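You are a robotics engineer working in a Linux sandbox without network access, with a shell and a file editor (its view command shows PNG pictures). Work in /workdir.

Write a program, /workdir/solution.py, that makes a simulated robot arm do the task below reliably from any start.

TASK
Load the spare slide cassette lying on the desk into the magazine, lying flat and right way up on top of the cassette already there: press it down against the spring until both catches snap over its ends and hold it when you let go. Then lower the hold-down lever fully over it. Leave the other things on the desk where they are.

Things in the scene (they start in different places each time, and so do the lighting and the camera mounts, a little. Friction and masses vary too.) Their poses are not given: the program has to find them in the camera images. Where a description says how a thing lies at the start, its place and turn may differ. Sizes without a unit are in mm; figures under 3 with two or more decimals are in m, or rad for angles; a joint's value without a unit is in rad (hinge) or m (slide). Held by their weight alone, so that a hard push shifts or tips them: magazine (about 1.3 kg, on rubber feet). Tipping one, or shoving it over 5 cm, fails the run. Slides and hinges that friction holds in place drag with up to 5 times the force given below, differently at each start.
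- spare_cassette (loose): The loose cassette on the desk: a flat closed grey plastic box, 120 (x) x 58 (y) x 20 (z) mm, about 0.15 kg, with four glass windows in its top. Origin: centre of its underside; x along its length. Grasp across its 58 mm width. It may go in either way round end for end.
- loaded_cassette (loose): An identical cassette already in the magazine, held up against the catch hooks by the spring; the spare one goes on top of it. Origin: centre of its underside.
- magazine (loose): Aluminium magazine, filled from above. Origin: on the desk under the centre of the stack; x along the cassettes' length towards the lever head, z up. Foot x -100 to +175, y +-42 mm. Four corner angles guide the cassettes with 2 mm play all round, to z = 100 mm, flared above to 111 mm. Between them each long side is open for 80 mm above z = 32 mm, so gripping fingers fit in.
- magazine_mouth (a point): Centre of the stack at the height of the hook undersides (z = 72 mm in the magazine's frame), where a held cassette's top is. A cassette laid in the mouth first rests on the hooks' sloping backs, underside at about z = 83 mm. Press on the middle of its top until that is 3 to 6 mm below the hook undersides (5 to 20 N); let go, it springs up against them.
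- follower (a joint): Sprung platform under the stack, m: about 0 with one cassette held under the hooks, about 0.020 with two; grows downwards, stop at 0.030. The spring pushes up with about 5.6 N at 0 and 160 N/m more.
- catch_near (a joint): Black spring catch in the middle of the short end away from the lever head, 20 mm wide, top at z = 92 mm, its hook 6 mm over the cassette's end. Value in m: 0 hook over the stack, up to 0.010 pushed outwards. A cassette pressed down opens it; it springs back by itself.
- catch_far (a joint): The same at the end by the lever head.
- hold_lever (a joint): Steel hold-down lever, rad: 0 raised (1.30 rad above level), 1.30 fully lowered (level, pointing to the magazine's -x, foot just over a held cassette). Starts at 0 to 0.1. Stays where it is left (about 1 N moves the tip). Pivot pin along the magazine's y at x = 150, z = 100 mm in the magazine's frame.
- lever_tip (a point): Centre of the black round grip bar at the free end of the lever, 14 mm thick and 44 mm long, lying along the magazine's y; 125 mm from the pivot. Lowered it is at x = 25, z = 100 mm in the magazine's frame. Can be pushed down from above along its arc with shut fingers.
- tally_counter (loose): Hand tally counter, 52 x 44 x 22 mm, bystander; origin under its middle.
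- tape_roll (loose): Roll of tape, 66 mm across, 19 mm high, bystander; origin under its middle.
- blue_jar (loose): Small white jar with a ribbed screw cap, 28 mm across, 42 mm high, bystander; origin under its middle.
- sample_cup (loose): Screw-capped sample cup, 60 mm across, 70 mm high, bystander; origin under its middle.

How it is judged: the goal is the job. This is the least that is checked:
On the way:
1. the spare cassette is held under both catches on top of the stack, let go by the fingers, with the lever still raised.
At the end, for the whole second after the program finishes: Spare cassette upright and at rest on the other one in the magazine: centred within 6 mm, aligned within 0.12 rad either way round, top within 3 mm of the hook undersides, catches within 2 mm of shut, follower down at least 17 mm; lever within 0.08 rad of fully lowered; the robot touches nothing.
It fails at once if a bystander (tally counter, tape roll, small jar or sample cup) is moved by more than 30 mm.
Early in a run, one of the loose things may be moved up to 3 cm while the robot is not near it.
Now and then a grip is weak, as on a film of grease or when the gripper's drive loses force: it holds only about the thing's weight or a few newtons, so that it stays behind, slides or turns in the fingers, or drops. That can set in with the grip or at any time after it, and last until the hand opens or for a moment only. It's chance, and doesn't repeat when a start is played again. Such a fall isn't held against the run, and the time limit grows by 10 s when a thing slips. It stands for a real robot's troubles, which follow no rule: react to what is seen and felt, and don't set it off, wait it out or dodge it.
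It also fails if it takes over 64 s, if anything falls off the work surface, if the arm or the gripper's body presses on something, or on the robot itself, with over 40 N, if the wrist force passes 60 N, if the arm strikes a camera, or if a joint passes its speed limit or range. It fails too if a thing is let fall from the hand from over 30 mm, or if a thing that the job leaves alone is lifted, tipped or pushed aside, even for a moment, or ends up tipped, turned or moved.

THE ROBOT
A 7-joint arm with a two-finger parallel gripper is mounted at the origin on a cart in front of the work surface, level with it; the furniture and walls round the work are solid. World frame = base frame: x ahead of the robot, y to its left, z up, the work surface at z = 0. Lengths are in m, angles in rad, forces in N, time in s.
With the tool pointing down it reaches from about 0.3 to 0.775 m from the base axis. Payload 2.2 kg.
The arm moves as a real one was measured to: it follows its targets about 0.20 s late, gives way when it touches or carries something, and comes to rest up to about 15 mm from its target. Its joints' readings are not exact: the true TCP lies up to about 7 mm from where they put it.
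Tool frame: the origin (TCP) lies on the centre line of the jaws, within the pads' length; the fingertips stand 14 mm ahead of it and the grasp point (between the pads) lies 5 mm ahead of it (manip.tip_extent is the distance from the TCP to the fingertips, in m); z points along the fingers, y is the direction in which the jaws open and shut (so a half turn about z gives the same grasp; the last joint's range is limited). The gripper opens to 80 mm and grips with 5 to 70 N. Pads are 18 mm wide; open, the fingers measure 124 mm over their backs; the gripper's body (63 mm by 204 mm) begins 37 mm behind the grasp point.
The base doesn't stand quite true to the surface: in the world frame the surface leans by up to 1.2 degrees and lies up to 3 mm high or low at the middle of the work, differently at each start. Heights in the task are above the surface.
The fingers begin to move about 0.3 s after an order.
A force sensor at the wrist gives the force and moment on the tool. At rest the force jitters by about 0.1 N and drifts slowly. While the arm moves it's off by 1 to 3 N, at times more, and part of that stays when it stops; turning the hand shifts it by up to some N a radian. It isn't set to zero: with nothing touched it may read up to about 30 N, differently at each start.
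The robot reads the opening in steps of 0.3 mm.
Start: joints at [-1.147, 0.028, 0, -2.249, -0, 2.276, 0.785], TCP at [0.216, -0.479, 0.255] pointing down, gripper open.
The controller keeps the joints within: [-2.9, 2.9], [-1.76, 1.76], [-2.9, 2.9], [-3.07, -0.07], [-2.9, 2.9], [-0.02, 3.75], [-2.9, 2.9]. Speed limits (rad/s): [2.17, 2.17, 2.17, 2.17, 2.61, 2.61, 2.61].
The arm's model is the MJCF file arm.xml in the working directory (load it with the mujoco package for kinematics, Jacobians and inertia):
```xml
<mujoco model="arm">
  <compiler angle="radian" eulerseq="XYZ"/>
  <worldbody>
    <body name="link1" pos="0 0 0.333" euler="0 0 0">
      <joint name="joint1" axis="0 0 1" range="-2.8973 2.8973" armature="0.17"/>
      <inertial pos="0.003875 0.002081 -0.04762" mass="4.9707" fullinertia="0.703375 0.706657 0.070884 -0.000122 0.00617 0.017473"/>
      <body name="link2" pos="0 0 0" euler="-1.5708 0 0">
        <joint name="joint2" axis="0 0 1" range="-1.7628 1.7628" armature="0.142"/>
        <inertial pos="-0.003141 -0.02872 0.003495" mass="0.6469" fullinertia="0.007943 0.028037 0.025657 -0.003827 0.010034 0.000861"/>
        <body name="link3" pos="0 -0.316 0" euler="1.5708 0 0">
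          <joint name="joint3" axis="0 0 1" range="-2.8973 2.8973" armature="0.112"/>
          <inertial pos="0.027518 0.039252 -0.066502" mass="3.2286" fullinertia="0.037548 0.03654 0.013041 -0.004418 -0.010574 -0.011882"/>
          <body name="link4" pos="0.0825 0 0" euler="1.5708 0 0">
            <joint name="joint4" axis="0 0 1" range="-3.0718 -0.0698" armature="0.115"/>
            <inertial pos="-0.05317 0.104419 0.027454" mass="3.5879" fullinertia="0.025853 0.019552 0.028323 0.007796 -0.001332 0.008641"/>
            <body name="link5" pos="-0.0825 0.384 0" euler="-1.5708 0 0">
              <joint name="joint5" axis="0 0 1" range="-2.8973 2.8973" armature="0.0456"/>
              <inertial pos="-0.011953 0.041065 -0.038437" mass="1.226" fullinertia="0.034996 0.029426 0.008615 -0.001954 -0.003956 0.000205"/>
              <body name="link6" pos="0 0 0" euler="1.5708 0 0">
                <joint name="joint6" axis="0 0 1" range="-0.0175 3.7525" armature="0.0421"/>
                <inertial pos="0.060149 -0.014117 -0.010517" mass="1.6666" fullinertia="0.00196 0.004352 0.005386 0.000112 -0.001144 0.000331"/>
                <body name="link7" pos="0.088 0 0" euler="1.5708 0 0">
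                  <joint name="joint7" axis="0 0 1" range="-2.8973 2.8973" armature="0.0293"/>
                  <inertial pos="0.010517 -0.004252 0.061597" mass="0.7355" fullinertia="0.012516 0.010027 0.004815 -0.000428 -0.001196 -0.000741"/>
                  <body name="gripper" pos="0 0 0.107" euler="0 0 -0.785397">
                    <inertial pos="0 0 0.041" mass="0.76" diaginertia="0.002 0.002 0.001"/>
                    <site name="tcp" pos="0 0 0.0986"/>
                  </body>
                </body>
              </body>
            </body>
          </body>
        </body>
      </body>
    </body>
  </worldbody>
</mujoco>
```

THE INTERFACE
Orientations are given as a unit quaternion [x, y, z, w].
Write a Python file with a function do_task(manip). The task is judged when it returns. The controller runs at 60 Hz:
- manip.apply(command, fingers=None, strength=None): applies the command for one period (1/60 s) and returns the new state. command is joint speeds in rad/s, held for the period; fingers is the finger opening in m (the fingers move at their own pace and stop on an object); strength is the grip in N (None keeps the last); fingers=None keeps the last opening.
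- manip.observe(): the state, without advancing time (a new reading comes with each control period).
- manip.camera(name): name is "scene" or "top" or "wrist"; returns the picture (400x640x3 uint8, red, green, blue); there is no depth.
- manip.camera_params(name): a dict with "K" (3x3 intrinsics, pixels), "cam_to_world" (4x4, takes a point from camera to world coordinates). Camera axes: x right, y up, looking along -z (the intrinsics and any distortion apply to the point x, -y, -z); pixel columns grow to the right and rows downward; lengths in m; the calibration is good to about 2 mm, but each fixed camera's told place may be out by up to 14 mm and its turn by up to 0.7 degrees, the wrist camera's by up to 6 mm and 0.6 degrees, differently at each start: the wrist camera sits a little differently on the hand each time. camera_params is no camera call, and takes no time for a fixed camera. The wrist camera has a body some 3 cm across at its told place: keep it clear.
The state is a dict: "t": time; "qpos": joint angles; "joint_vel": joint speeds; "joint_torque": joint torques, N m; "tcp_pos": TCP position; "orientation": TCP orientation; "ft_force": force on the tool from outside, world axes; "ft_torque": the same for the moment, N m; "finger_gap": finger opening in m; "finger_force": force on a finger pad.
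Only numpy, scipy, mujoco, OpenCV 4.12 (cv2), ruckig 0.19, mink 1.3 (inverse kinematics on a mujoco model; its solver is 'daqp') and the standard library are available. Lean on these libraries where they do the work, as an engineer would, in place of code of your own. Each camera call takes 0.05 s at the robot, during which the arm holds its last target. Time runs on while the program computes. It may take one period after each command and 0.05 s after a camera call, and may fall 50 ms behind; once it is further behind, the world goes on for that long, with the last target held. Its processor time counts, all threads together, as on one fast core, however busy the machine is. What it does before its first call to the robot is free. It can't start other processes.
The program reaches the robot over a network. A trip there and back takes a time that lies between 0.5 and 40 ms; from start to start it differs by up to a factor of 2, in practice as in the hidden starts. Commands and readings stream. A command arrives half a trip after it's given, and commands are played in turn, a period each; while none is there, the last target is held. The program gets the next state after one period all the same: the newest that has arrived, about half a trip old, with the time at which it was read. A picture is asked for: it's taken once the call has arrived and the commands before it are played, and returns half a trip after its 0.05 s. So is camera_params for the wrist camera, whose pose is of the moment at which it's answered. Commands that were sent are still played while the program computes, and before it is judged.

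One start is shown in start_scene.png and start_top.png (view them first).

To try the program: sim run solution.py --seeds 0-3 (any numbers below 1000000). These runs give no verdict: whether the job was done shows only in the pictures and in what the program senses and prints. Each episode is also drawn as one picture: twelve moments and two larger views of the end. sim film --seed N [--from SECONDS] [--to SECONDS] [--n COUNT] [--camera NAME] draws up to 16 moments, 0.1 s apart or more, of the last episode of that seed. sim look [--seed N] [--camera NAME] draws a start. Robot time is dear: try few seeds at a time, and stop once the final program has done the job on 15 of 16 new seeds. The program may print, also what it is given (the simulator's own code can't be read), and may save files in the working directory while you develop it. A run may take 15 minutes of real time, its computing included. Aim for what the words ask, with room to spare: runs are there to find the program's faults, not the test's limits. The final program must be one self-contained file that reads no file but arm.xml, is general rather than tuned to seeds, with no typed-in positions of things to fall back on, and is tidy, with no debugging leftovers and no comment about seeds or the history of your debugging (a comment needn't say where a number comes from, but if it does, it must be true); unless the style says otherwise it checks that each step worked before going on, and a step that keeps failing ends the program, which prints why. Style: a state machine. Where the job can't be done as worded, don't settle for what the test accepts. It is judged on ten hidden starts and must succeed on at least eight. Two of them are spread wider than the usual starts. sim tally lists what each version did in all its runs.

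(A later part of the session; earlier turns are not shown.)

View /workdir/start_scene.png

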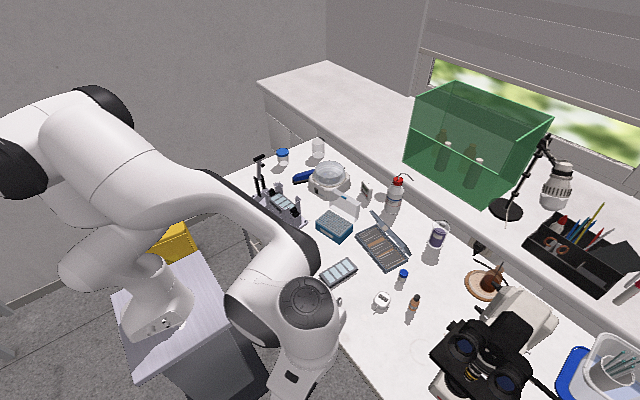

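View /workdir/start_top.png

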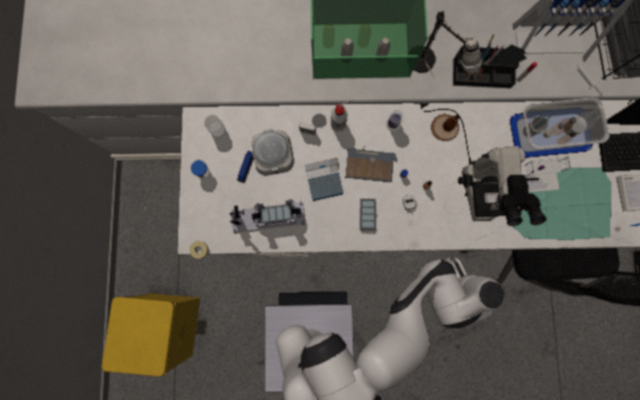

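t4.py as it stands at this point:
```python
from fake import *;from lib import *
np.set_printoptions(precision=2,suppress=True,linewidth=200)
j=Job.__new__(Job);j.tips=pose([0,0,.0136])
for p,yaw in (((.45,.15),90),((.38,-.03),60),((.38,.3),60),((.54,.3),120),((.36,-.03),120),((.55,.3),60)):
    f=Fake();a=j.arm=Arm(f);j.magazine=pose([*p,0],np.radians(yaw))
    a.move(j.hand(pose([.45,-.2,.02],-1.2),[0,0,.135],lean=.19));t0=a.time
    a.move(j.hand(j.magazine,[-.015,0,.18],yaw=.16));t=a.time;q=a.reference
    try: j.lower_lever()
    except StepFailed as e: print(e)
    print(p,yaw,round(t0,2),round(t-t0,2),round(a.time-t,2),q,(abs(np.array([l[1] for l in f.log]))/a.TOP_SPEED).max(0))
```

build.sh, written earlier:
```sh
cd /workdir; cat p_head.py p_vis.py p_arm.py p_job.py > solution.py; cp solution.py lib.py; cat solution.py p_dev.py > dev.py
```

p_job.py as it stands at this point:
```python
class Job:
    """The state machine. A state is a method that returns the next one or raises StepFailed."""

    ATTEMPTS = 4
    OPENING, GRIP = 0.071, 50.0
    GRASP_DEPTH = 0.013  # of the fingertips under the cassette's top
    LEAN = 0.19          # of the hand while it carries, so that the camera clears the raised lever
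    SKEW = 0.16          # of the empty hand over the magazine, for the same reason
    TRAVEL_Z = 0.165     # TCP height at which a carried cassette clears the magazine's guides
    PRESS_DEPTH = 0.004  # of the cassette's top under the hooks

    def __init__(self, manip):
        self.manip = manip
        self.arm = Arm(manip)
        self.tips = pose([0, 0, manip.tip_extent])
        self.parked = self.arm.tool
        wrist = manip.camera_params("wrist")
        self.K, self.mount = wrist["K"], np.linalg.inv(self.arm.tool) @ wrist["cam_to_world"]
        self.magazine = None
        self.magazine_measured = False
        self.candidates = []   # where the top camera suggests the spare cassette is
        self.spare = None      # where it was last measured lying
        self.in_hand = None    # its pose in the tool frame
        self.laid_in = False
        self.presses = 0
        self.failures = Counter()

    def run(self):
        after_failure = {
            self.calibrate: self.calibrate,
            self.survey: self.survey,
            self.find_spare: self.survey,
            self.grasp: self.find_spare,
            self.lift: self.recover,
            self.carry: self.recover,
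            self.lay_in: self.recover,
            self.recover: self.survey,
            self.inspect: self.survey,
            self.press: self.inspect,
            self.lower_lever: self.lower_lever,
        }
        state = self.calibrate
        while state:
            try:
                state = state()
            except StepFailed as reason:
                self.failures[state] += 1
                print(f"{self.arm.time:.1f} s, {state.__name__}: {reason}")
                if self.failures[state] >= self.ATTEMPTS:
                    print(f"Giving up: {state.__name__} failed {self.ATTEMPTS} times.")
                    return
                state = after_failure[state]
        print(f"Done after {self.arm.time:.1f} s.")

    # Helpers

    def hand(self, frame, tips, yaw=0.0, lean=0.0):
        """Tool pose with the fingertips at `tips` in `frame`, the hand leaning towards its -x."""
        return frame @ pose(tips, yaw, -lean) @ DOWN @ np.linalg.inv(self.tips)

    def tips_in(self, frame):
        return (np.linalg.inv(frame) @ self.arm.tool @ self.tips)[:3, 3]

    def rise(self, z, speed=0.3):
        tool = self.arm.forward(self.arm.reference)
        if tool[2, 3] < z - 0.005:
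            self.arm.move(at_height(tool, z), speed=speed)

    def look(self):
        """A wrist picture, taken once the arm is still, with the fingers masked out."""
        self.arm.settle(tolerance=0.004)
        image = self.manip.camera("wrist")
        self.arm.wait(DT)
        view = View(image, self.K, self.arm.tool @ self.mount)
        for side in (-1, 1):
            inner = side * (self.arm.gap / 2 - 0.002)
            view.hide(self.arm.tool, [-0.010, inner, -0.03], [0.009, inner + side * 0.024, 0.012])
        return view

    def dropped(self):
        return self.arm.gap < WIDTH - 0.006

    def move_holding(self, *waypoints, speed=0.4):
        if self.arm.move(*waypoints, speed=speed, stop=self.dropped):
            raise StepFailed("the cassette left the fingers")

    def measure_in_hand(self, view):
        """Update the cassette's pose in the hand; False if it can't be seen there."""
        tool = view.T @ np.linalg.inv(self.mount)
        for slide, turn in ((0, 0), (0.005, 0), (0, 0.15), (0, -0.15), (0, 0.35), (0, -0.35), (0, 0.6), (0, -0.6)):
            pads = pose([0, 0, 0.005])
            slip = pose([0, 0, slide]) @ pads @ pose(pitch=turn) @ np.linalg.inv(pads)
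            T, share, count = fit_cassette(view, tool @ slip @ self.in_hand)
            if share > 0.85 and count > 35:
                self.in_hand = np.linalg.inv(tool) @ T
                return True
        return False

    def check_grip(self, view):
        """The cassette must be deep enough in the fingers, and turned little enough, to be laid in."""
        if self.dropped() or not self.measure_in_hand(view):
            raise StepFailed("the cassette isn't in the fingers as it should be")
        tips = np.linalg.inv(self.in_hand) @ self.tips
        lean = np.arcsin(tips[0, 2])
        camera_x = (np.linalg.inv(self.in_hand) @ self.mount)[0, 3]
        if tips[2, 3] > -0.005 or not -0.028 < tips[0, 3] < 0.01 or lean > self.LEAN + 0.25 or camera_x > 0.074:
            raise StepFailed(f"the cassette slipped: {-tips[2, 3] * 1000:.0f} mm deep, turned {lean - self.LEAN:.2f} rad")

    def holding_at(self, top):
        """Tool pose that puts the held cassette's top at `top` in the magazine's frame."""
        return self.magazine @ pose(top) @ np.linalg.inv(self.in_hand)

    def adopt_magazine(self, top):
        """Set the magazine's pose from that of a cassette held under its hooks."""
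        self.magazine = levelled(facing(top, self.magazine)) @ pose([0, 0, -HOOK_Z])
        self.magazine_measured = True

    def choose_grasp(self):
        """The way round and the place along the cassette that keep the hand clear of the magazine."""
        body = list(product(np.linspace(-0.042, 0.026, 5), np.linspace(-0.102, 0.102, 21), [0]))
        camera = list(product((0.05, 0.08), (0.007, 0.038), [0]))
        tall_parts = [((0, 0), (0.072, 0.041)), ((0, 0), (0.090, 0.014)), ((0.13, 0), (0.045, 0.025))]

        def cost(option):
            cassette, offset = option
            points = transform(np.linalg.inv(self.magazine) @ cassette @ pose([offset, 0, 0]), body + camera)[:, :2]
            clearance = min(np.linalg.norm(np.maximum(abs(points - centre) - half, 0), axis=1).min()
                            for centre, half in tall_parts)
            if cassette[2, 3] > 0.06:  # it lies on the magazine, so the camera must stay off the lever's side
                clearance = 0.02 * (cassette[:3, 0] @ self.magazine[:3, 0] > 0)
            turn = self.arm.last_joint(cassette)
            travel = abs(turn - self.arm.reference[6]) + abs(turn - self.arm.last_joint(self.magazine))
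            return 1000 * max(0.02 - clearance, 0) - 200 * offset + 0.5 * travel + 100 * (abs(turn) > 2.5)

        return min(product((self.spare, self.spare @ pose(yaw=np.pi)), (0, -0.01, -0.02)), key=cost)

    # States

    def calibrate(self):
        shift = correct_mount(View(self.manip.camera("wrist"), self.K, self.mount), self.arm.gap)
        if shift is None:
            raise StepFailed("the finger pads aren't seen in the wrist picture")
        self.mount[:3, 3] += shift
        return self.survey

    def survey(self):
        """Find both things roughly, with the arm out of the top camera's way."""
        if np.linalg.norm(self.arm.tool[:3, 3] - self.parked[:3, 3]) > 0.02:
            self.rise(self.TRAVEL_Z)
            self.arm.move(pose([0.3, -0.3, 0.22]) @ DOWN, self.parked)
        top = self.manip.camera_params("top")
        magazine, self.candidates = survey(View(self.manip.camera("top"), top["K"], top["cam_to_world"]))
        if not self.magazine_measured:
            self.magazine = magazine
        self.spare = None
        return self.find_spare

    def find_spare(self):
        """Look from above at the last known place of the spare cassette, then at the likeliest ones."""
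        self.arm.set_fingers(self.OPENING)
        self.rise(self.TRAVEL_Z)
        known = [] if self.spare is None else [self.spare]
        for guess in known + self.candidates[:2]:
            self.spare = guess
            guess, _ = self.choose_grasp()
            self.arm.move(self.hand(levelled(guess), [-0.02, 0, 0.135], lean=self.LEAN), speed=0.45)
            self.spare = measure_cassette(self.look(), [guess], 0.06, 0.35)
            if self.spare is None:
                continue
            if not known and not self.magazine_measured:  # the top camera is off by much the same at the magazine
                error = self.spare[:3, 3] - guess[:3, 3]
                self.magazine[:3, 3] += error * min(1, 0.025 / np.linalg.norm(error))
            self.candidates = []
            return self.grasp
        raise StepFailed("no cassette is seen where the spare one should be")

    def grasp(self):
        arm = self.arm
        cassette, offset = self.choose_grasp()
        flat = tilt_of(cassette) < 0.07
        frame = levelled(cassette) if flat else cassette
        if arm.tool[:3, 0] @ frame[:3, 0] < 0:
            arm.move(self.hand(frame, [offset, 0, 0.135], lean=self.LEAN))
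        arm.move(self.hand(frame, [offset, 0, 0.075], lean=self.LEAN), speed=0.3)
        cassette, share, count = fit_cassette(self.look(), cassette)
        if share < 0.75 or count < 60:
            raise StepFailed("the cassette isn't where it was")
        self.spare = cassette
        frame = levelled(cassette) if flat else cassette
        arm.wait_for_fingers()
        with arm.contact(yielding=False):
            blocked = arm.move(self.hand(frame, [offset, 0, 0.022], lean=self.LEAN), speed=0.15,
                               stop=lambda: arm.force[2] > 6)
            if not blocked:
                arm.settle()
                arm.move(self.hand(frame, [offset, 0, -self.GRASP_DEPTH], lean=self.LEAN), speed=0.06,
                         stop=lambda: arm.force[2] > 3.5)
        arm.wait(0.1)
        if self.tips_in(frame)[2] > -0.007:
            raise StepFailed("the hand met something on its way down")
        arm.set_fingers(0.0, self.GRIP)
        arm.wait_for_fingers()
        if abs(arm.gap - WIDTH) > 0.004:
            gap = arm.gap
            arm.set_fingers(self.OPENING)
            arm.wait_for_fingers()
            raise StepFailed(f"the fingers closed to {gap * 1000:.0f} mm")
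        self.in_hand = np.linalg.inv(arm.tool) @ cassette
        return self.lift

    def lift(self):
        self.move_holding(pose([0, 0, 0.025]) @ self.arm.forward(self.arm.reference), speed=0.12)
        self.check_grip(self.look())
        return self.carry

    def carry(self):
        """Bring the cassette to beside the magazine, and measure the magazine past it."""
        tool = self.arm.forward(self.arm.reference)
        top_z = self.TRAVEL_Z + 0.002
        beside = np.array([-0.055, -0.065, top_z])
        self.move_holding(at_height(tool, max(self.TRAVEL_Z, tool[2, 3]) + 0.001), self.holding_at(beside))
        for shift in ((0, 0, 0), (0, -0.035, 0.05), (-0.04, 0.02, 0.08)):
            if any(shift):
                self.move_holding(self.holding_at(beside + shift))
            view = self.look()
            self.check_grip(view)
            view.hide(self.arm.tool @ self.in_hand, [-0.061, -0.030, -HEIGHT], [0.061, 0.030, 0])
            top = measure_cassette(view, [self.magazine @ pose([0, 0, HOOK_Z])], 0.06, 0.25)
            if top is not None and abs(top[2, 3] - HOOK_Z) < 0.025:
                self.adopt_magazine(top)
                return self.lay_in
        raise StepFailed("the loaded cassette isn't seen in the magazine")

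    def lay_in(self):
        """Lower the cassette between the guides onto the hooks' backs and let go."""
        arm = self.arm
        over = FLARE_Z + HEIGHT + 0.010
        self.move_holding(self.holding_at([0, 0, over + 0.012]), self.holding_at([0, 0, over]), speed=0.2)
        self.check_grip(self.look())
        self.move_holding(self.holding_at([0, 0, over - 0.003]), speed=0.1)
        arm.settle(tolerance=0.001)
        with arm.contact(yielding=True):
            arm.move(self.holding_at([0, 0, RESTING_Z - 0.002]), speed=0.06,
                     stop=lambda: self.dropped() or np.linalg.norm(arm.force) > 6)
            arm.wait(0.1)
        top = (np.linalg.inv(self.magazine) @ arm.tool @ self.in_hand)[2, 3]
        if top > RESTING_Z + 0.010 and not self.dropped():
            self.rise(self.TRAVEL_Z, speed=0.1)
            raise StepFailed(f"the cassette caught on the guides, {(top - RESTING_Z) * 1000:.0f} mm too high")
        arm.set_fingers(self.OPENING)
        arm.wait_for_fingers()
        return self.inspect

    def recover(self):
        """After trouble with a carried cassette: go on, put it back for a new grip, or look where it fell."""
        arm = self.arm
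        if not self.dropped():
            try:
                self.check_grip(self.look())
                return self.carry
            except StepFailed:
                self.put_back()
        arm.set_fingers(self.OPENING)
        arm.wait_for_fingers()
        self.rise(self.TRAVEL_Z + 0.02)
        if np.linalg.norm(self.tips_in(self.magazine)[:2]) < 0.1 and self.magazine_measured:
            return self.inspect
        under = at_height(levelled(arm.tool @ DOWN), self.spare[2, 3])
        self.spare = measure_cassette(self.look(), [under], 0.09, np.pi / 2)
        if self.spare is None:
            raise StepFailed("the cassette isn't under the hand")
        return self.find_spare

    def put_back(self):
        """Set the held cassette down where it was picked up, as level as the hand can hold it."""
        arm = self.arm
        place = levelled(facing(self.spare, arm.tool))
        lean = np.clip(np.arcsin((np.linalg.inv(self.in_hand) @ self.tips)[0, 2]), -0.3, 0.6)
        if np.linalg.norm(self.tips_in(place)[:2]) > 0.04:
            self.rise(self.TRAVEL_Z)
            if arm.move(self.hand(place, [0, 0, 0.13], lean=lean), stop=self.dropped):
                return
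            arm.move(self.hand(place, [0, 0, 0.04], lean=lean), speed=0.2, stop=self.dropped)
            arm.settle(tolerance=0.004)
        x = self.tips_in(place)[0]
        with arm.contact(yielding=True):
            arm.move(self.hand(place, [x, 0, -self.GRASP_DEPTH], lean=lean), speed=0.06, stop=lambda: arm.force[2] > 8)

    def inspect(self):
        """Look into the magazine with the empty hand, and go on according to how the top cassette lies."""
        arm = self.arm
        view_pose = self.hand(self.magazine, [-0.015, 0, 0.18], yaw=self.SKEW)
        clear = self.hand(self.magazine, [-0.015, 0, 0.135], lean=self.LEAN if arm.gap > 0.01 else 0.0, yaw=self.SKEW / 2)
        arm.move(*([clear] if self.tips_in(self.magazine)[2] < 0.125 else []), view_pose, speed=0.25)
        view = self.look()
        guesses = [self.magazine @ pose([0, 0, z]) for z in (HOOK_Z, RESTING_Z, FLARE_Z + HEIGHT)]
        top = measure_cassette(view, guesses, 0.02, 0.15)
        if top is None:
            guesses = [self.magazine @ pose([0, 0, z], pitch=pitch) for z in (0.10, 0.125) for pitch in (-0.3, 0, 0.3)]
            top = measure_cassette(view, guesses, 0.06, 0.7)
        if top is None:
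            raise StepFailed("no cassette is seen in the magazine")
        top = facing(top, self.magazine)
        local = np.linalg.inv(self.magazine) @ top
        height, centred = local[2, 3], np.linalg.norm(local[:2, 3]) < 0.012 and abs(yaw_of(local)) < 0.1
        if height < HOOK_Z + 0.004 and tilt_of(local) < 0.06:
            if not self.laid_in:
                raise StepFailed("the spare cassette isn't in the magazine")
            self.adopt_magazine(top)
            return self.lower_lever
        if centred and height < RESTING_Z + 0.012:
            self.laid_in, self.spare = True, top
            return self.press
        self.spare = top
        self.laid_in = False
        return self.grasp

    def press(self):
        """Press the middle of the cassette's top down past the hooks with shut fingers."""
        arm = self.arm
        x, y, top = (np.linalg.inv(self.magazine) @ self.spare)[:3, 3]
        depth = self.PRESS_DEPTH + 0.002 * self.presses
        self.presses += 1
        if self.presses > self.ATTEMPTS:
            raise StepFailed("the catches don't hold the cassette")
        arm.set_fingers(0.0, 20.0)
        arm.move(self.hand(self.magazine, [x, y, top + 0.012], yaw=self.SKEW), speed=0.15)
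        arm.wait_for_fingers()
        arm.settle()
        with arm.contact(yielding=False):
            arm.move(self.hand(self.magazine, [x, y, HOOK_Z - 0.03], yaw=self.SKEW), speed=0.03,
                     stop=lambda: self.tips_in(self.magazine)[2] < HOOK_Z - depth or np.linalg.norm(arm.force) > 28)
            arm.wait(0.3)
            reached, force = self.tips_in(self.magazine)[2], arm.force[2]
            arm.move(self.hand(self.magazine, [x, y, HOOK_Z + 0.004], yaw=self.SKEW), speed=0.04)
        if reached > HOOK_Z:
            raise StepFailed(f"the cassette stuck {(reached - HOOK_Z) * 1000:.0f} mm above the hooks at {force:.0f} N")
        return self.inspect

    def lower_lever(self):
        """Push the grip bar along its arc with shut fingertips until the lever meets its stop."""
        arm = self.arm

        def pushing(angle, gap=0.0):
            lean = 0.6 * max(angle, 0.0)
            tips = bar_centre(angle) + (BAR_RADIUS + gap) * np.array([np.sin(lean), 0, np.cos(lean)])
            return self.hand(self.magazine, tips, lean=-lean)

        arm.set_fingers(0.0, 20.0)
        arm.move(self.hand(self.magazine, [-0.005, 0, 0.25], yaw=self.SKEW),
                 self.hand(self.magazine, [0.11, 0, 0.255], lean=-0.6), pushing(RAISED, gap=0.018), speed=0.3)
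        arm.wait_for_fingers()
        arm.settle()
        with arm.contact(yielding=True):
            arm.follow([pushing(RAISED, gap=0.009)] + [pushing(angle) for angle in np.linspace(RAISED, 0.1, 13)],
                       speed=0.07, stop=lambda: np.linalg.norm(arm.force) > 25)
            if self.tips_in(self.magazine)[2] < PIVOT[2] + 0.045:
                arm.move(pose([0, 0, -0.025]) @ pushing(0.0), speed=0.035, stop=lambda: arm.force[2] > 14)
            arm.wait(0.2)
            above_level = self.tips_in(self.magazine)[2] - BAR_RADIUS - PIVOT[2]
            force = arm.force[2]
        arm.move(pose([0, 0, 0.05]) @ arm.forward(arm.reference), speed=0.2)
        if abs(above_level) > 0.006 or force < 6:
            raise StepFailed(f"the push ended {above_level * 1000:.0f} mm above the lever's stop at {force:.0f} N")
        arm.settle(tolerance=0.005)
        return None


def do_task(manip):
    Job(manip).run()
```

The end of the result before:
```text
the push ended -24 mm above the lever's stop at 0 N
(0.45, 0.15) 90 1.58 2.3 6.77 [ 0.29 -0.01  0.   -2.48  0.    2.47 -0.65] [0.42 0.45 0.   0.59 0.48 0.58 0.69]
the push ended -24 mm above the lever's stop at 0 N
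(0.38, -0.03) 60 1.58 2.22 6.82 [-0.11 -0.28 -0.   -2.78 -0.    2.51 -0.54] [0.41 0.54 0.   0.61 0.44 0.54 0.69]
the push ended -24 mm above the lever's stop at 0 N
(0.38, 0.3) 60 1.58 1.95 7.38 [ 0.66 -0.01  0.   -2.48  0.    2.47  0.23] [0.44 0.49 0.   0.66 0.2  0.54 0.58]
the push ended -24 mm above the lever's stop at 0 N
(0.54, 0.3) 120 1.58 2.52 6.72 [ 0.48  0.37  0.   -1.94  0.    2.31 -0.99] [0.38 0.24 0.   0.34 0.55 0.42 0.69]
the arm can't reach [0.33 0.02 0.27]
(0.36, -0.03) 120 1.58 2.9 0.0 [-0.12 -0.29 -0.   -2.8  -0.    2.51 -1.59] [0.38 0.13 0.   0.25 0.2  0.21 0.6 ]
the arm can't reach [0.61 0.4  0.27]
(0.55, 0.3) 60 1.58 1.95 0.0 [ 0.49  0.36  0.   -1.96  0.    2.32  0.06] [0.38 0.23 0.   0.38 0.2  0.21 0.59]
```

```bash
cd /workdir; python - <<'E'
s=open('p_job.py').read()
s=s.replace('''        def pushing(angle, gap=0.0):
            lean = 0.6 * max(angle, 0.0)
''','''        def pushing(angle, gap=0.0):
            lean = min(0.6 * angle, most_lean)
''').replace('''        arm.set_fingers(0.0, 20.0)
        arm.move(self.hand(self.magazine, [-0.005, 0, 0.25], yaw=self.SKEW),
                 self.hand(self.magazine, [0.11, 0, 0.255], lean=-0.6), pushing(RAISED, gap=0.018), speed=0.3)
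''','''        # The hand leans along the bar's way, at the start as far as the arm can reach.
        for most_lean in np.arange(0.8, 0.1, -0.15):
            if arm.inverse(pushing(RAISED, gap=0.035), arm.reference) is not None:
                break
        arm.set_fingers(0.0, 20.0)
        arm.move(self.hand(self.magazine, [-0.005, 0, 0.25], yaw=self.SKEW),
                 self.hand(self.magazine, [0.11, 0, 0.255], lean=-0.7 * most_lean), pushing(RAISED, gap=0.018), speed=0.3)
''')
open('p_job.py','w').write(s)
E
sh build.sh; python t4.py | tail -4; sim run dev.py --seeds 1
```

```text
the arm can't reach [0.33 0.02 0.27]
(0.36, -0.03) 120 1.58 2.9 0.0 [-0.12 -0.29 -0.   -2.8  -0.    2.51 -1.59] [0.38 0.13 0.   0.25 0.2  0.21 0.6 ]
the push ended -25 mm above the lever's stop at 0 N
(0.55, 0.3) 60 1.58 1.95 6.73 [ 0.49  0.36  0.   -1.96  0.    2.32  0.06] [0.38 0.45 0.   0.69 0.2  0.33 0.59]
seed 1: ran (31.15 s, 0.23 s of it while the program computed)
  peaks (forces smoothed over 0.04 s; joint_speed as a share of its limit): {'wrist_N': 13.6, 'joint_speed': 0.69}
  printed:
        2.3 find_spare  F[3.3 6.8 2.1]  spare [ 506.1 -340.9   24.6]
        3.4 grasp       F[0.7 1.1 1.8]  spare [ 506.1 -340.9   24.6]
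    3.4 s, grasp: the cassette isn't where it was
        5.0 find_spare  F[1.2 0.7 2.3]  spare [ 528.  -351.3   24. ]
        8.6 grasp       F[1.7 1.1 1.8]  spare [ 529.  -351.1   24. ]
        9.6 lift        F[0.8 0.8 2.3] tips [ -1.2  -0.  -14.4] lean 0.223
       12.1 carry       F[ 4.3 11.1  9.9] tips [ -1.2  -0.1 -14.5] lean 0.221 mag [457.2 149.9   3.5] 106.9
       16.1 lay_in      F[3.1 3.2 9.8] tips [ -1.2  -0.  -14.5] lean 0.221 minz 86.9
       17.7 inspect     F[0.9 1.4 1.7]  mag [457.2 149.9   3.5] 106.9 spare [457.5 151.5 105.6]
       21.7 press       F[2.3 1.9 7.5]  minz 63.9
       22.8 inspect     F[1.9 1.4 2. ]  mag [459.  152.1   5.1] 107.2 spare [457.5 151.5 105.6]
       29.8 lower_lever F[ 5.6  4.1 15. ]  minz 105.6
    Done after 29.8 s.
    data/run_0_3163.pkl
seed 1 drawn, picture: /workdir/pics/film_3_1.png
1 run
```

View /workdir/pics/film_3_1.png

```bash
cd /workdir; cat > show.py <<'E'
import sys,pickle,glob;from lib import *
np.set_printoptions(precision=1,suppress=True,linewidth=200)
D=pickle.load(open(glob.glob('data/run_%s*'%sys.argv[1])[0],'rb'))
ims=[]
for st,n,im,T,m,gap,t in D['shots'][2:]:
    o=im[...,::-1].copy();cv2.putText(o,'%s %.1f'%(st,t),(5,20),0,.7,(0,0,255),2);ims.append(cv2.resize(o,(480,300)))
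while len(ims)%4: ims.append(0*ims[0])
cv2.imwrite('m.png',np.vstack([np.hstack(ims[i:i+4]) for i in range(0,len(ims),4)]))
for i,(st,q,s,F,M) in enumerate(D['log']):
    if st in sys.argv[2:] and i%6==0:
        R=Rotation.from_quat(s['orientation']).as_matrix();tip=transform(np.linalg.inv(M),s['tcp_pos']+R[:,2]*.0136)
        print(st,'%.2f'%s['t'],tip*1e3,F@M[:3,:3],round(s['finger_gap']*1e3,1))
E
python show.py 0_ carry lay_in press lower_lever
```

View /workdir/m.png

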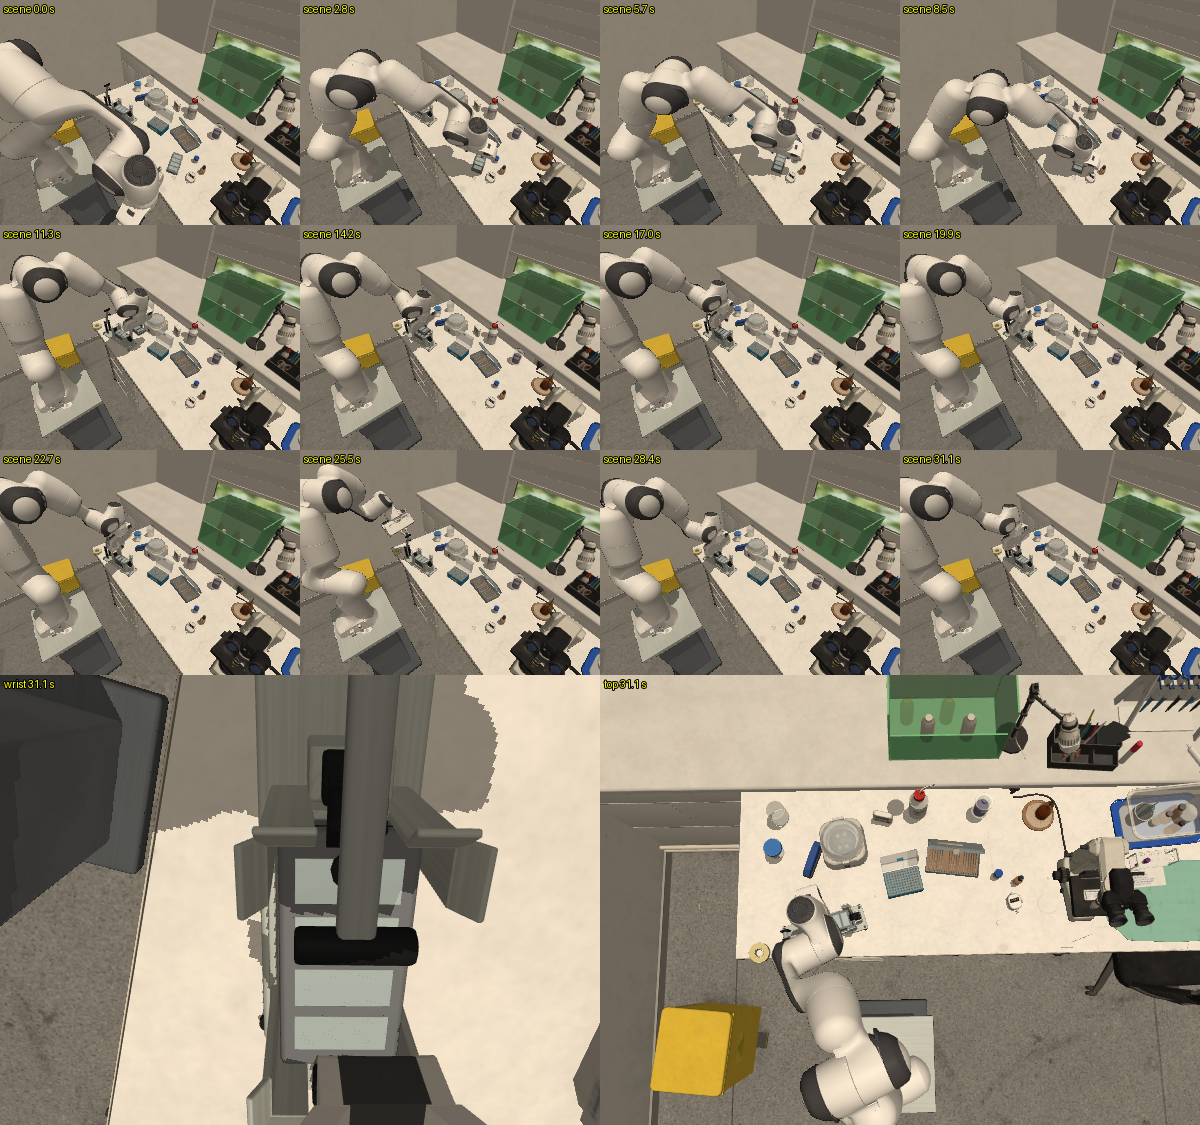

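```text
carry 9.60 [-508.6   29.1   33.2] [ 0.1 -0.1 -2.4] 57.6
carry 9.70 [-508.6   29.2   33.3] [ 0.1 -0.3 -2.2] 57.6
carry 9.80 [-508.9   29.2   35.8] [ 0.1 -0.2 -2.7] 57.6
carry 9.90 [-509.8   29.4   46.2] [-0.2 -0.2 -3.5] 57.6
carry 10.00 [-509.9   29.3   64.9] [-0.2  0.1 -4.1] 57.6
carry 10.10 [-509.3   28.5   92.5] [ 0.2 -0.8 -4. ] 57.6
carry 10.20 [-512.9   28.7  132.4] [ 0.7 -0.9 -3.3] 57.6
carry 10.30 [-496.1   23.   154.6] [-7.3  1.3  5.6] 57.6
carry 10.40 [-453.3   15.1  154. ] [-1.7 -1.  -1.2] 57.6
carry 10.50 [-410.     7.3  151.5] [-0.5 -0.  -0.9] 57.6
carry 10.60 [-367.3   -0.8  148.1] [ 0.5  0.2 -3.3] 57.6
carry 10.70 [-327.9   -8.6  147.2] [ 0.9  0.4 -3. ] 57.6
carry 10.80 [-290.5  -16.4  148.6] [ 1.6  1.4 -2.7] 57.6
carry 10.90 [-253.4  -24.5  150.5] [ 2.1  2.5 -2. ] 57.6
carry 11.00 [-214.8  -32.6  151.5] [ 1.3  1.3 -0.7] 57.6
carry 11.10 [-175.1  -40.4  151.8] [ 0.8  3.2 -1.1] 57.6
carry 11.20 [-136.6  -47.1  151.8] [ 1.6  2.1 -2. ] 57.6
carry 11.30 [-104.2  -52.2  152.6] [ 3.   2.1 -1.9] 57.6
carry 11.40 [-80.6 -56.3 153.9] [ 3.7  2.3 -1.7] 57.6
carry 11.50 [-65.9 -59.2 154.8] [ 2.2  2.6 -2.7] 57.6
carry 11.60 [-59.3 -61.1 154.9] [ 2.  3. -2.] 57.6
carry 11.70 [-57.4 -62.2 154.1] [ 1.4  3.5 -2.2] 57.6
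carry 11.80 [-56.9 -63.2 153. ] [ 1.   3.2 -2.4] 57.6
carry 11.90 [-56.7 -64.  152.1] [ 0.9  3.4 -2.2] 57.6
carry 12.00 [-56.6 -64.4 151.8] [ 0.7  3.1 -2.2] 57.6
lay_in 12.17 [-57.7 -55.4 152.1] [ 0.9  3.1 -2.3] 57.6
lay_in 12.27 [-57.2 -55.5 152.1] [ 0.9  3.1 -2.1] 57.6
lay_in 12.37 [-53.3 -53.4 151.7] [ 0.1  2.3 -2. ] 57.6
lay_in 12.47 [-44.9 -46.6 149.5] [ 0.3  2.3 -1.3] 57.6
lay_in 12.57 [-33.4 -35.9 145.1] [ 1.   2.6 -0.9] 57.6
lay_in 12.67 [-18.5 -21.8 141.8] [ 0.9  2.3 -2. ] 57.6
lay_in 12.77 [ -4.   -7.7 140. ] [ 1.7  4.3 -0.6] 57.6
lay_in 12.87 [  1.1  -1.6 133.7] [ 2.8  4.5 -1.2] 57.6
lay_in 12.97 [  0.2  -0.1 128.8] [ 1.7  3.1 -2.6] 57.6
lay_in 13.07 [ -0.9   0.5 127.7] [ 0.8  3.5 -2.1] 57.6
lay_in 13.23 [ -1.1   0.5 127.6] [ 1.1  3.3 -1.9] 57.6
lay_in 13.33 [ -1.1   0.6 127.6] [ 1.3  3.3 -1.8] 57.6
lay_in 13.43 [ -1.3   0.8 125.9] [ 1.2  3.2 -1.5] 57.6
lay_in 13.53 [ -1.5   1.  124.4] [ 1.3  3.3 -2. ] 57.6
lay_in 13.63 [ -1.5   1.1 124.1] [ 1.4  3.2 -1.8] 57.6
lay_in 13.73 [ -1.5   1.2 123.8] [ 1.3  3.1 -2. ] 57.6
lay_in 13.83 [ -1.5   1.3 123.7] [ 1.4  3.  -2. ] 57.6
lay_in 13.93 [ -1.5   1.3 123.7] [ 1.5  3.  -2.1] 57.6
lay_in 14.03 [ -1.5   1.3 123.8] [ 1.5  3.  -2.1] 57.6
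lay_in 14.13 [ -1.5   1.3 123.7] [ 1.5  3.  -2. ] 57.6
lay_in 14.23 [ -1.5   1.3 123.7] [ 1.4  3.  -2.1] 57.6
lay_in 14.33 [ -1.5   1.2 123.8] [ 1.5  3.1 -2.1] 57.6
lay_in 14.43 [ -1.5   1.  123.8] [ 1.4  3.2 -2.1] 57.6
lay_in 14.53 [ -1.5   0.8 123.8] [ 0.1  0.  -0.1] 57.6
lay_in 14.63 [ -1.6   0.5 123.3] [ 0.1 -0.   0.1] 57.6
lay_in 14.73 [ -2.   -0.1 119.8] [-0.2 -0.1  0.8] 57.6
lay_in 14.83 [ -2.   -0.3 113.9] [-0.5 -0.1  0.2] 57.6
lay_in 14.93 [ -1.4  -0.5 107.9] [-0.1  0.   0.4] 57.6
lay_in 15.03 [  0.1  -2.  105.2] [0.7 1.1 5.5] 57.6
lay_in 15.13 [  0.2  -1.8 100.2] [ 0.2 -0.   1.2] 57.6
lay_in 15.23 [ 0.5 -0.5 92.8] [1.6 0.1 0.4] 57.6
lay_in 15.33 [ 0.6 -0.6 88.6] [ 2.6 -0.   1.3] 57.6
lay_in 15.43 [ 0.6 -0.7 88.2] [2.2 0.2 2.2] 57.6
lay_in 15.53 [ 0.6 -0.7 88.2] [2.1 0.4 2.4] 57.6
lay_in 15.63 [ 0.6 -0.7 88.2] [2.1 0.5 2.3] 57.6
lay_in 15.73 [ 0.6 -0.7 88.2] [2.2 0.5 2.2] 57.6
lay_in 15.83 [ 0.2 -0.7 88.1] [1.1 0.2 2. ] 61.7
lay_in 15.93 [-1.1 -0.5 87.8] [-0.3  0.2  2. ] 69.4
lay_in 16.03 [-1.8 -0.3 87.4] [-0.4  0.3  2.1] 70.9
press 17.70 [-15.1  -0.8 180.4] [0.3 0.5 1.3] 70.9
press 17.80 [-15.1  -0.7 180.3] [0.4 0.4 1.2] 70.9
press 17.90 [-14.9   0.3 178.5] [0.3 0.1 2. ] 70.9
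press 18.00 [-12.8   1.7 170.6] [0.1 0.4 2.3] 70.9
press 18.10 [ -9.1   2.  157.7] [0.3 0.3 2. ] 64.0
press 18.20 [ -5.2   1.8 143.6] [0.2 0.3 1.7] 54.6
press 18.30 [ -1.7   1.4 129.8] [0.3 0.4 1.8] 44.6
press 18.40 [  0.6   0.9 119.8] [0.5 0.1 0.6] 34.4
press 18.50 [  1.1   0.5 115.8] [0.4 0.7 0.8] 24.5
press 18.60 [  1.1   0.4 114. ] [0.3 0.8 1.5] 14.5
press 18.70 [  1.1   0.7 112.8] [0.2 0.5 1.2] 4.6
press 18.80 [  1.1   0.7 112.8] [0.1 0.4 1.4] 0.5
press 18.90 [  1.1   0.7 112.8] [0.  0.4 1.4] 0.5
press 19.00 [  1.1   0.6 112.9] [-0.1  0.4  1.4] 0.5
press 19.10 [  1.1   0.3 113. ] [-0.1  0.5  1.4] 0.5
press 19.20 [  1.1  -0.  113.3] [-0.1  0.1 -0. ] 0.5
press 19.30 [  1.2  -0.2 113.2] [-0.1  0.   0.1] 0.5
press 19.40 [  1.2  -0.8 112.1] [-0.1 -0.1  0.2] 0.5
press 19.50 [  1.2  -1.  109.7] [-0.2  0.   0.1] 0.5
press 19.60 [  1.3  -0.9 106.6] [0.  0.1 0.1] 0.5
press 19.70 [  1.3  -0.7 103. ] [0.3 0.6 0.3] 0.5
press 19.80 [ 1.3 -0.8 99.8] [0.1 0.6 1.2] 0.5
press 19.90 [ 1.6 -1.1 98.2] [0.1 0.5 2.9] 0.5
press 20.00 [ 1.6 -1.1 96.1] [-0.   0.3  2.2] 0.5
press 20.10 [ 1.9 -1.3 93.3] [0.9 0.8 3.8] 0.5
press 20.20 [ 1.9 -1.2 89.7] [0.8 0.3 3. ] 0.5
press 20.30 [ 1.9 -1.2 85.9] [1.6 0.1 3.5] 0.5
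press 20.40 [ 2.  -1.1 82.5] [1.5 0.2 3.8] 0.5
press 20.50 [ 2.  -1.1 79.5] [1.7 0.1 4. ] 0.5
press 20.60 [ 2.  -1.1 76.8] [1.6 0.4 5.1] 0.5
press 20.70 [ 2. -1. 74.] [1.2 0.7 5.2] 0.5
press 20.80 [ 2.  -1.  70.9] [0.6 0.8 5.8] 0.5
press 20.90 [ 2.  -0.9 67.4] [0.6 0.9 5.3] 0.5
press 21.00 [ 2.1 -0.8 64.2] [1.3 0.9 5.6] 0.5
press 21.10 [ 2.1 -1.1 64.4] [1.1 0.1 5.2] 0.5
press 21.20 [ 2.1 -1.4 65.7] [0.1 2.  5.5] 0.5
press 21.30 [ 2.1 -1.7 66.8] [-0.1  1.8  5.3] 0.5
press 21.40 [ 2.1 -1.8 68.1] [-0.   1.9  5.2] 0.5
press 21.50 [ 2.1 -1.8 70.6] [-0.3  1.9  4.8] 0.5
press 21.60 [ 2.  -1.8 73.1] [-0.1  1.6  4.1] 0.5
press 21.70 [ 2.  -1.3 73. ] [ 0.3 -0.2  0.5] 0.5
lower_lever 22.86 [-15.7   2.2 180.2] [0.5 0.1 0.1] 0.5
lower_lever 22.96 [-15.7   2.1 180.2] [ 0.6 -0.3  0.2] 0.5
lower_lever 23.06 [-15.8   2.3 180.2] [ 0.6 -0.1  0.1] 0.5
lower_lever 23.16 [-15.    3.  182.5] [ 0.5 -0.  -0.7] 0.5
lower_lever 23.26 [-13.2   3.  191.1] [ 0.1 -0.2 -1.2] 0.5
lower_lever 23.36 [-12.4   1.3 208.3] [ 0.8  0.7 -1.2] 0.5
lower_lever 23.46 [-12.   -0.5 232.2] [ 0.2  0.3 -0.6] 0.5
lower_lever 23.56 [ -3.6  -0.7 251. ] [-2.3 -0.3  1.5] 0.5
lower_lever 23.66 [ 14.   -0.1 252.6] [-1.7  0.5  2.3] 0.5
lower_lever 23.76 [ 33.    0.1 251.3] [ 0.6  0.5 -1. ] 0.5
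lower_lever 23.86 [ 51.7   0.8 253.1] [-0.2 -0.1 -0.5] 0.5
lower_lever 23.96 [ 72.7   1.7 253.7] [ 0.8 -0.  -0.9] 0.5
lower_lever 24.06 [ 94.    1.7 255.9] [ 2.5 -1.  -1.7] 0.5
lower_lever 24.16 [111.2   1.9 255.9] [ 2.7 -0.3 -1.2] 0.5
lower_lever 24.26 [122.7   2.2 251.6] [ 2.5 -0.4 -1.3] 0.5
lower_lever 24.36 [129.3   2.2 245.5] [ 1.7 -0.9 -2.6] 0.5
lower_lever 24.46 [132.3   2.  241.2] [ 2.1 -0.4 -4.2] 0.5
lower_lever 24.56 [133.5   1.5 239.3] [ 1.7 -0.7 -4. ] 0.5
lower_lever 24.66 [134.1   0.6 238. ] [ 1.5 -0.5 -3.5] 0.5
lower_lever 24.76 [134.6  -0.2 237.2] [ 1.7 -0.8 -3.5] 0.5
lower_lever 24.86 [134.7  -0.3 237.2] [0.  0.1 0.1] 0.5
lower_lever 24.96 [134.6  -0.4 237.2] [-0.1  0.4  0.2] 0.5
lower_lever 25.06 [133.5  -0.7 237.2] [0.  0.3 0.1] 0.5
lower_lever 25.16 [130.3  -0.8 235.9] [ 0.1 -0.2  0.7] 0.5
lower_lever 25.26 [126.1  -1.  232. ] [-0.   0.1  0.8] 0.5
lower_lever 25.36 [121.   -1.4 227.5] [ 0.3  0.1 -0. ] 0.5
lower_lever 25.46 [115.   -2.5 226.3] [1.7 2.4 2.5] 0.5
lower_lever 25.56 [109.   -2.9 224. ] [1.5 2.6 2. ] 0.5
lower_lever 25.66 [102.4  -2.6 221.3] [1.  2.8 3.5] 0.5
lower_lever 25.76 [ 95.8  -2.5 218.2] [0.9 2.5 2.6] 0.5
lower_lever 25.86 [ 89.3  -2.7 214.7] [1.6 2.6 2.4] 0.5
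lower_lever 25.96 [ 83.1  -2.7 210.9] [1.4 2.  2.7] 0.5
lower_lever 26.06 [ 77.4  -2.5 206.9] [0.9 2.4 3.1] 0.5
lower_lever 26.16 [ 72.   -2.4 202.8] [0.7 2.  2.9] 0.5
lower_lever 26.26 [ 66.8  -2.3 198.3] [0.9 2.  2.9] 0.5
lower_lever 26.36 [ 61.7  -2.2 193.5] [0.7 1.8 3.1] 0.5
lower_lever 26.46 [ 56.9  -2.1 188.3] [0.8 2.6 3. ] 0.5
lower_lever 26.56 [ 52.3  -2.  182.9] [0.9 2.4 3.1] 0.5
lower_lever 26.66 [ 48.1  -1.8 177.5] [0.9 2.3 3.2] 0.5
lower_lever 26.76 [ 44.5  -1.5 172.3] [0.8 2.3 3.7] 0.5
lower_lever 26.86 [ 41.4  -1.3 167.2] [1.1 2.  3.9] 0.5
lower_lever 26.96 [ 38.2  -1.  161.3] [1.1 2.1 4.3] 0.5
lower_lever 27.06 [ 35.   -0.7 154.7] [1.  1.9 4.6] 0.5
lower_lever 27.16 [ 32.2  -0.5 147.8] [0.4 2.2 4.5] 0.5
lower_lever 27.26 [ 29.8  -0.4 141.1] [0.3 1.8 4.5] 0.5
lower_lever 27.36 [ 27.9  -0.2 134.5] [-0.2  2.1  4.7] 0.5
lower_lever 27.46 [ 26.4  -0.1 128.1] [-0.2  2.2  4.9] 0.5
lower_lever 27.56 [ 25.4   0.  123.3] [-1.   2.3  4.6] 0.5
lower_lever 27.66 [ 25.1   0.1 121.4] [-0.9  2.   4.7] 0.5
lower_lever 27.76 [ 25.1   0.1 121.1] [-1.2  2.1  5.1] 0.5
lower_lever 27.86 [ 25.1   0.1 120.6] [-1.2  2.1  5.5] 0.5
lower_lever 27.96 [ 24.8   0.  118.1] [-1.5  2.1  5.5] 0.5
lower_lever 28.06 [ 24.4  -0.1 114.7] [-1.6  1.9  5.4] 0.5
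lower_lever 28.16 [ 24.3  -0.3 111.2] [-2.   1.6  5.4] 0.5
lower_lever 28.26 [ 24.4  -0.5 107.7] [-2.1  1.5  5.1] 0.5
lower_lever 28.36 [ 24.4  -0.9 105.8] [-2.9  3.5 10.6] 0.5
lower_lever 28.46 [ 24.3  -0.8 105.7] [-3.   6.4 15. ] 0.5
lower_lever 28.56 [ 24.2  -0.7 106.2] [-1.8  5.2 11.7] 0.5
lower_lever 28.66 [ 24.2  -0.7 106.2] [-0.5  1.8  5.7] 0.5
lower_lever 28.76 [ 24.1  -0.6 106.5] [-0.5  1.8  5.3] 0.5
lower_lever 28.86 [ 23.9  -0.6 110.4] [-1.1  0.2  2.3] 0.5
lower_lever 28.96 [ 23.4  -1.5 121.1] [-1.   0.5  2.5] 0.5
lower_lever 29.06 [ 22.9  -2.9 135.2] [-1.  -0.1  3.1] 0.5
lower_lever 29.16 [ 22.8  -3.5 147.2] [-1.1 -0.3  3.3] 0.5
lower_lever 29.26 [ 22.9  -2.8 153. ] [-0.6  0.5  3.8] 0.5
lower_lever 29.36 [ 22.9  -3.  155.7] [-1.   0.9  3.3] 0.5
lower_lever 29.46 [ 22.9  -3.4 157.4] [-0.8  0.3  3.3] 0.5
lower_lever 29.56 [ 23.   -3.  157.6] [-0.9  0.2  3.4] 0.5
lower_lever 29.66 [ 23.2  -2.  156.8] [-1.1 -0.1  3.3] 0.5
lower_lever 29.76 [ 23.4  -1.1 156.1] [-1.1  0.1  3.1] 0.5
```

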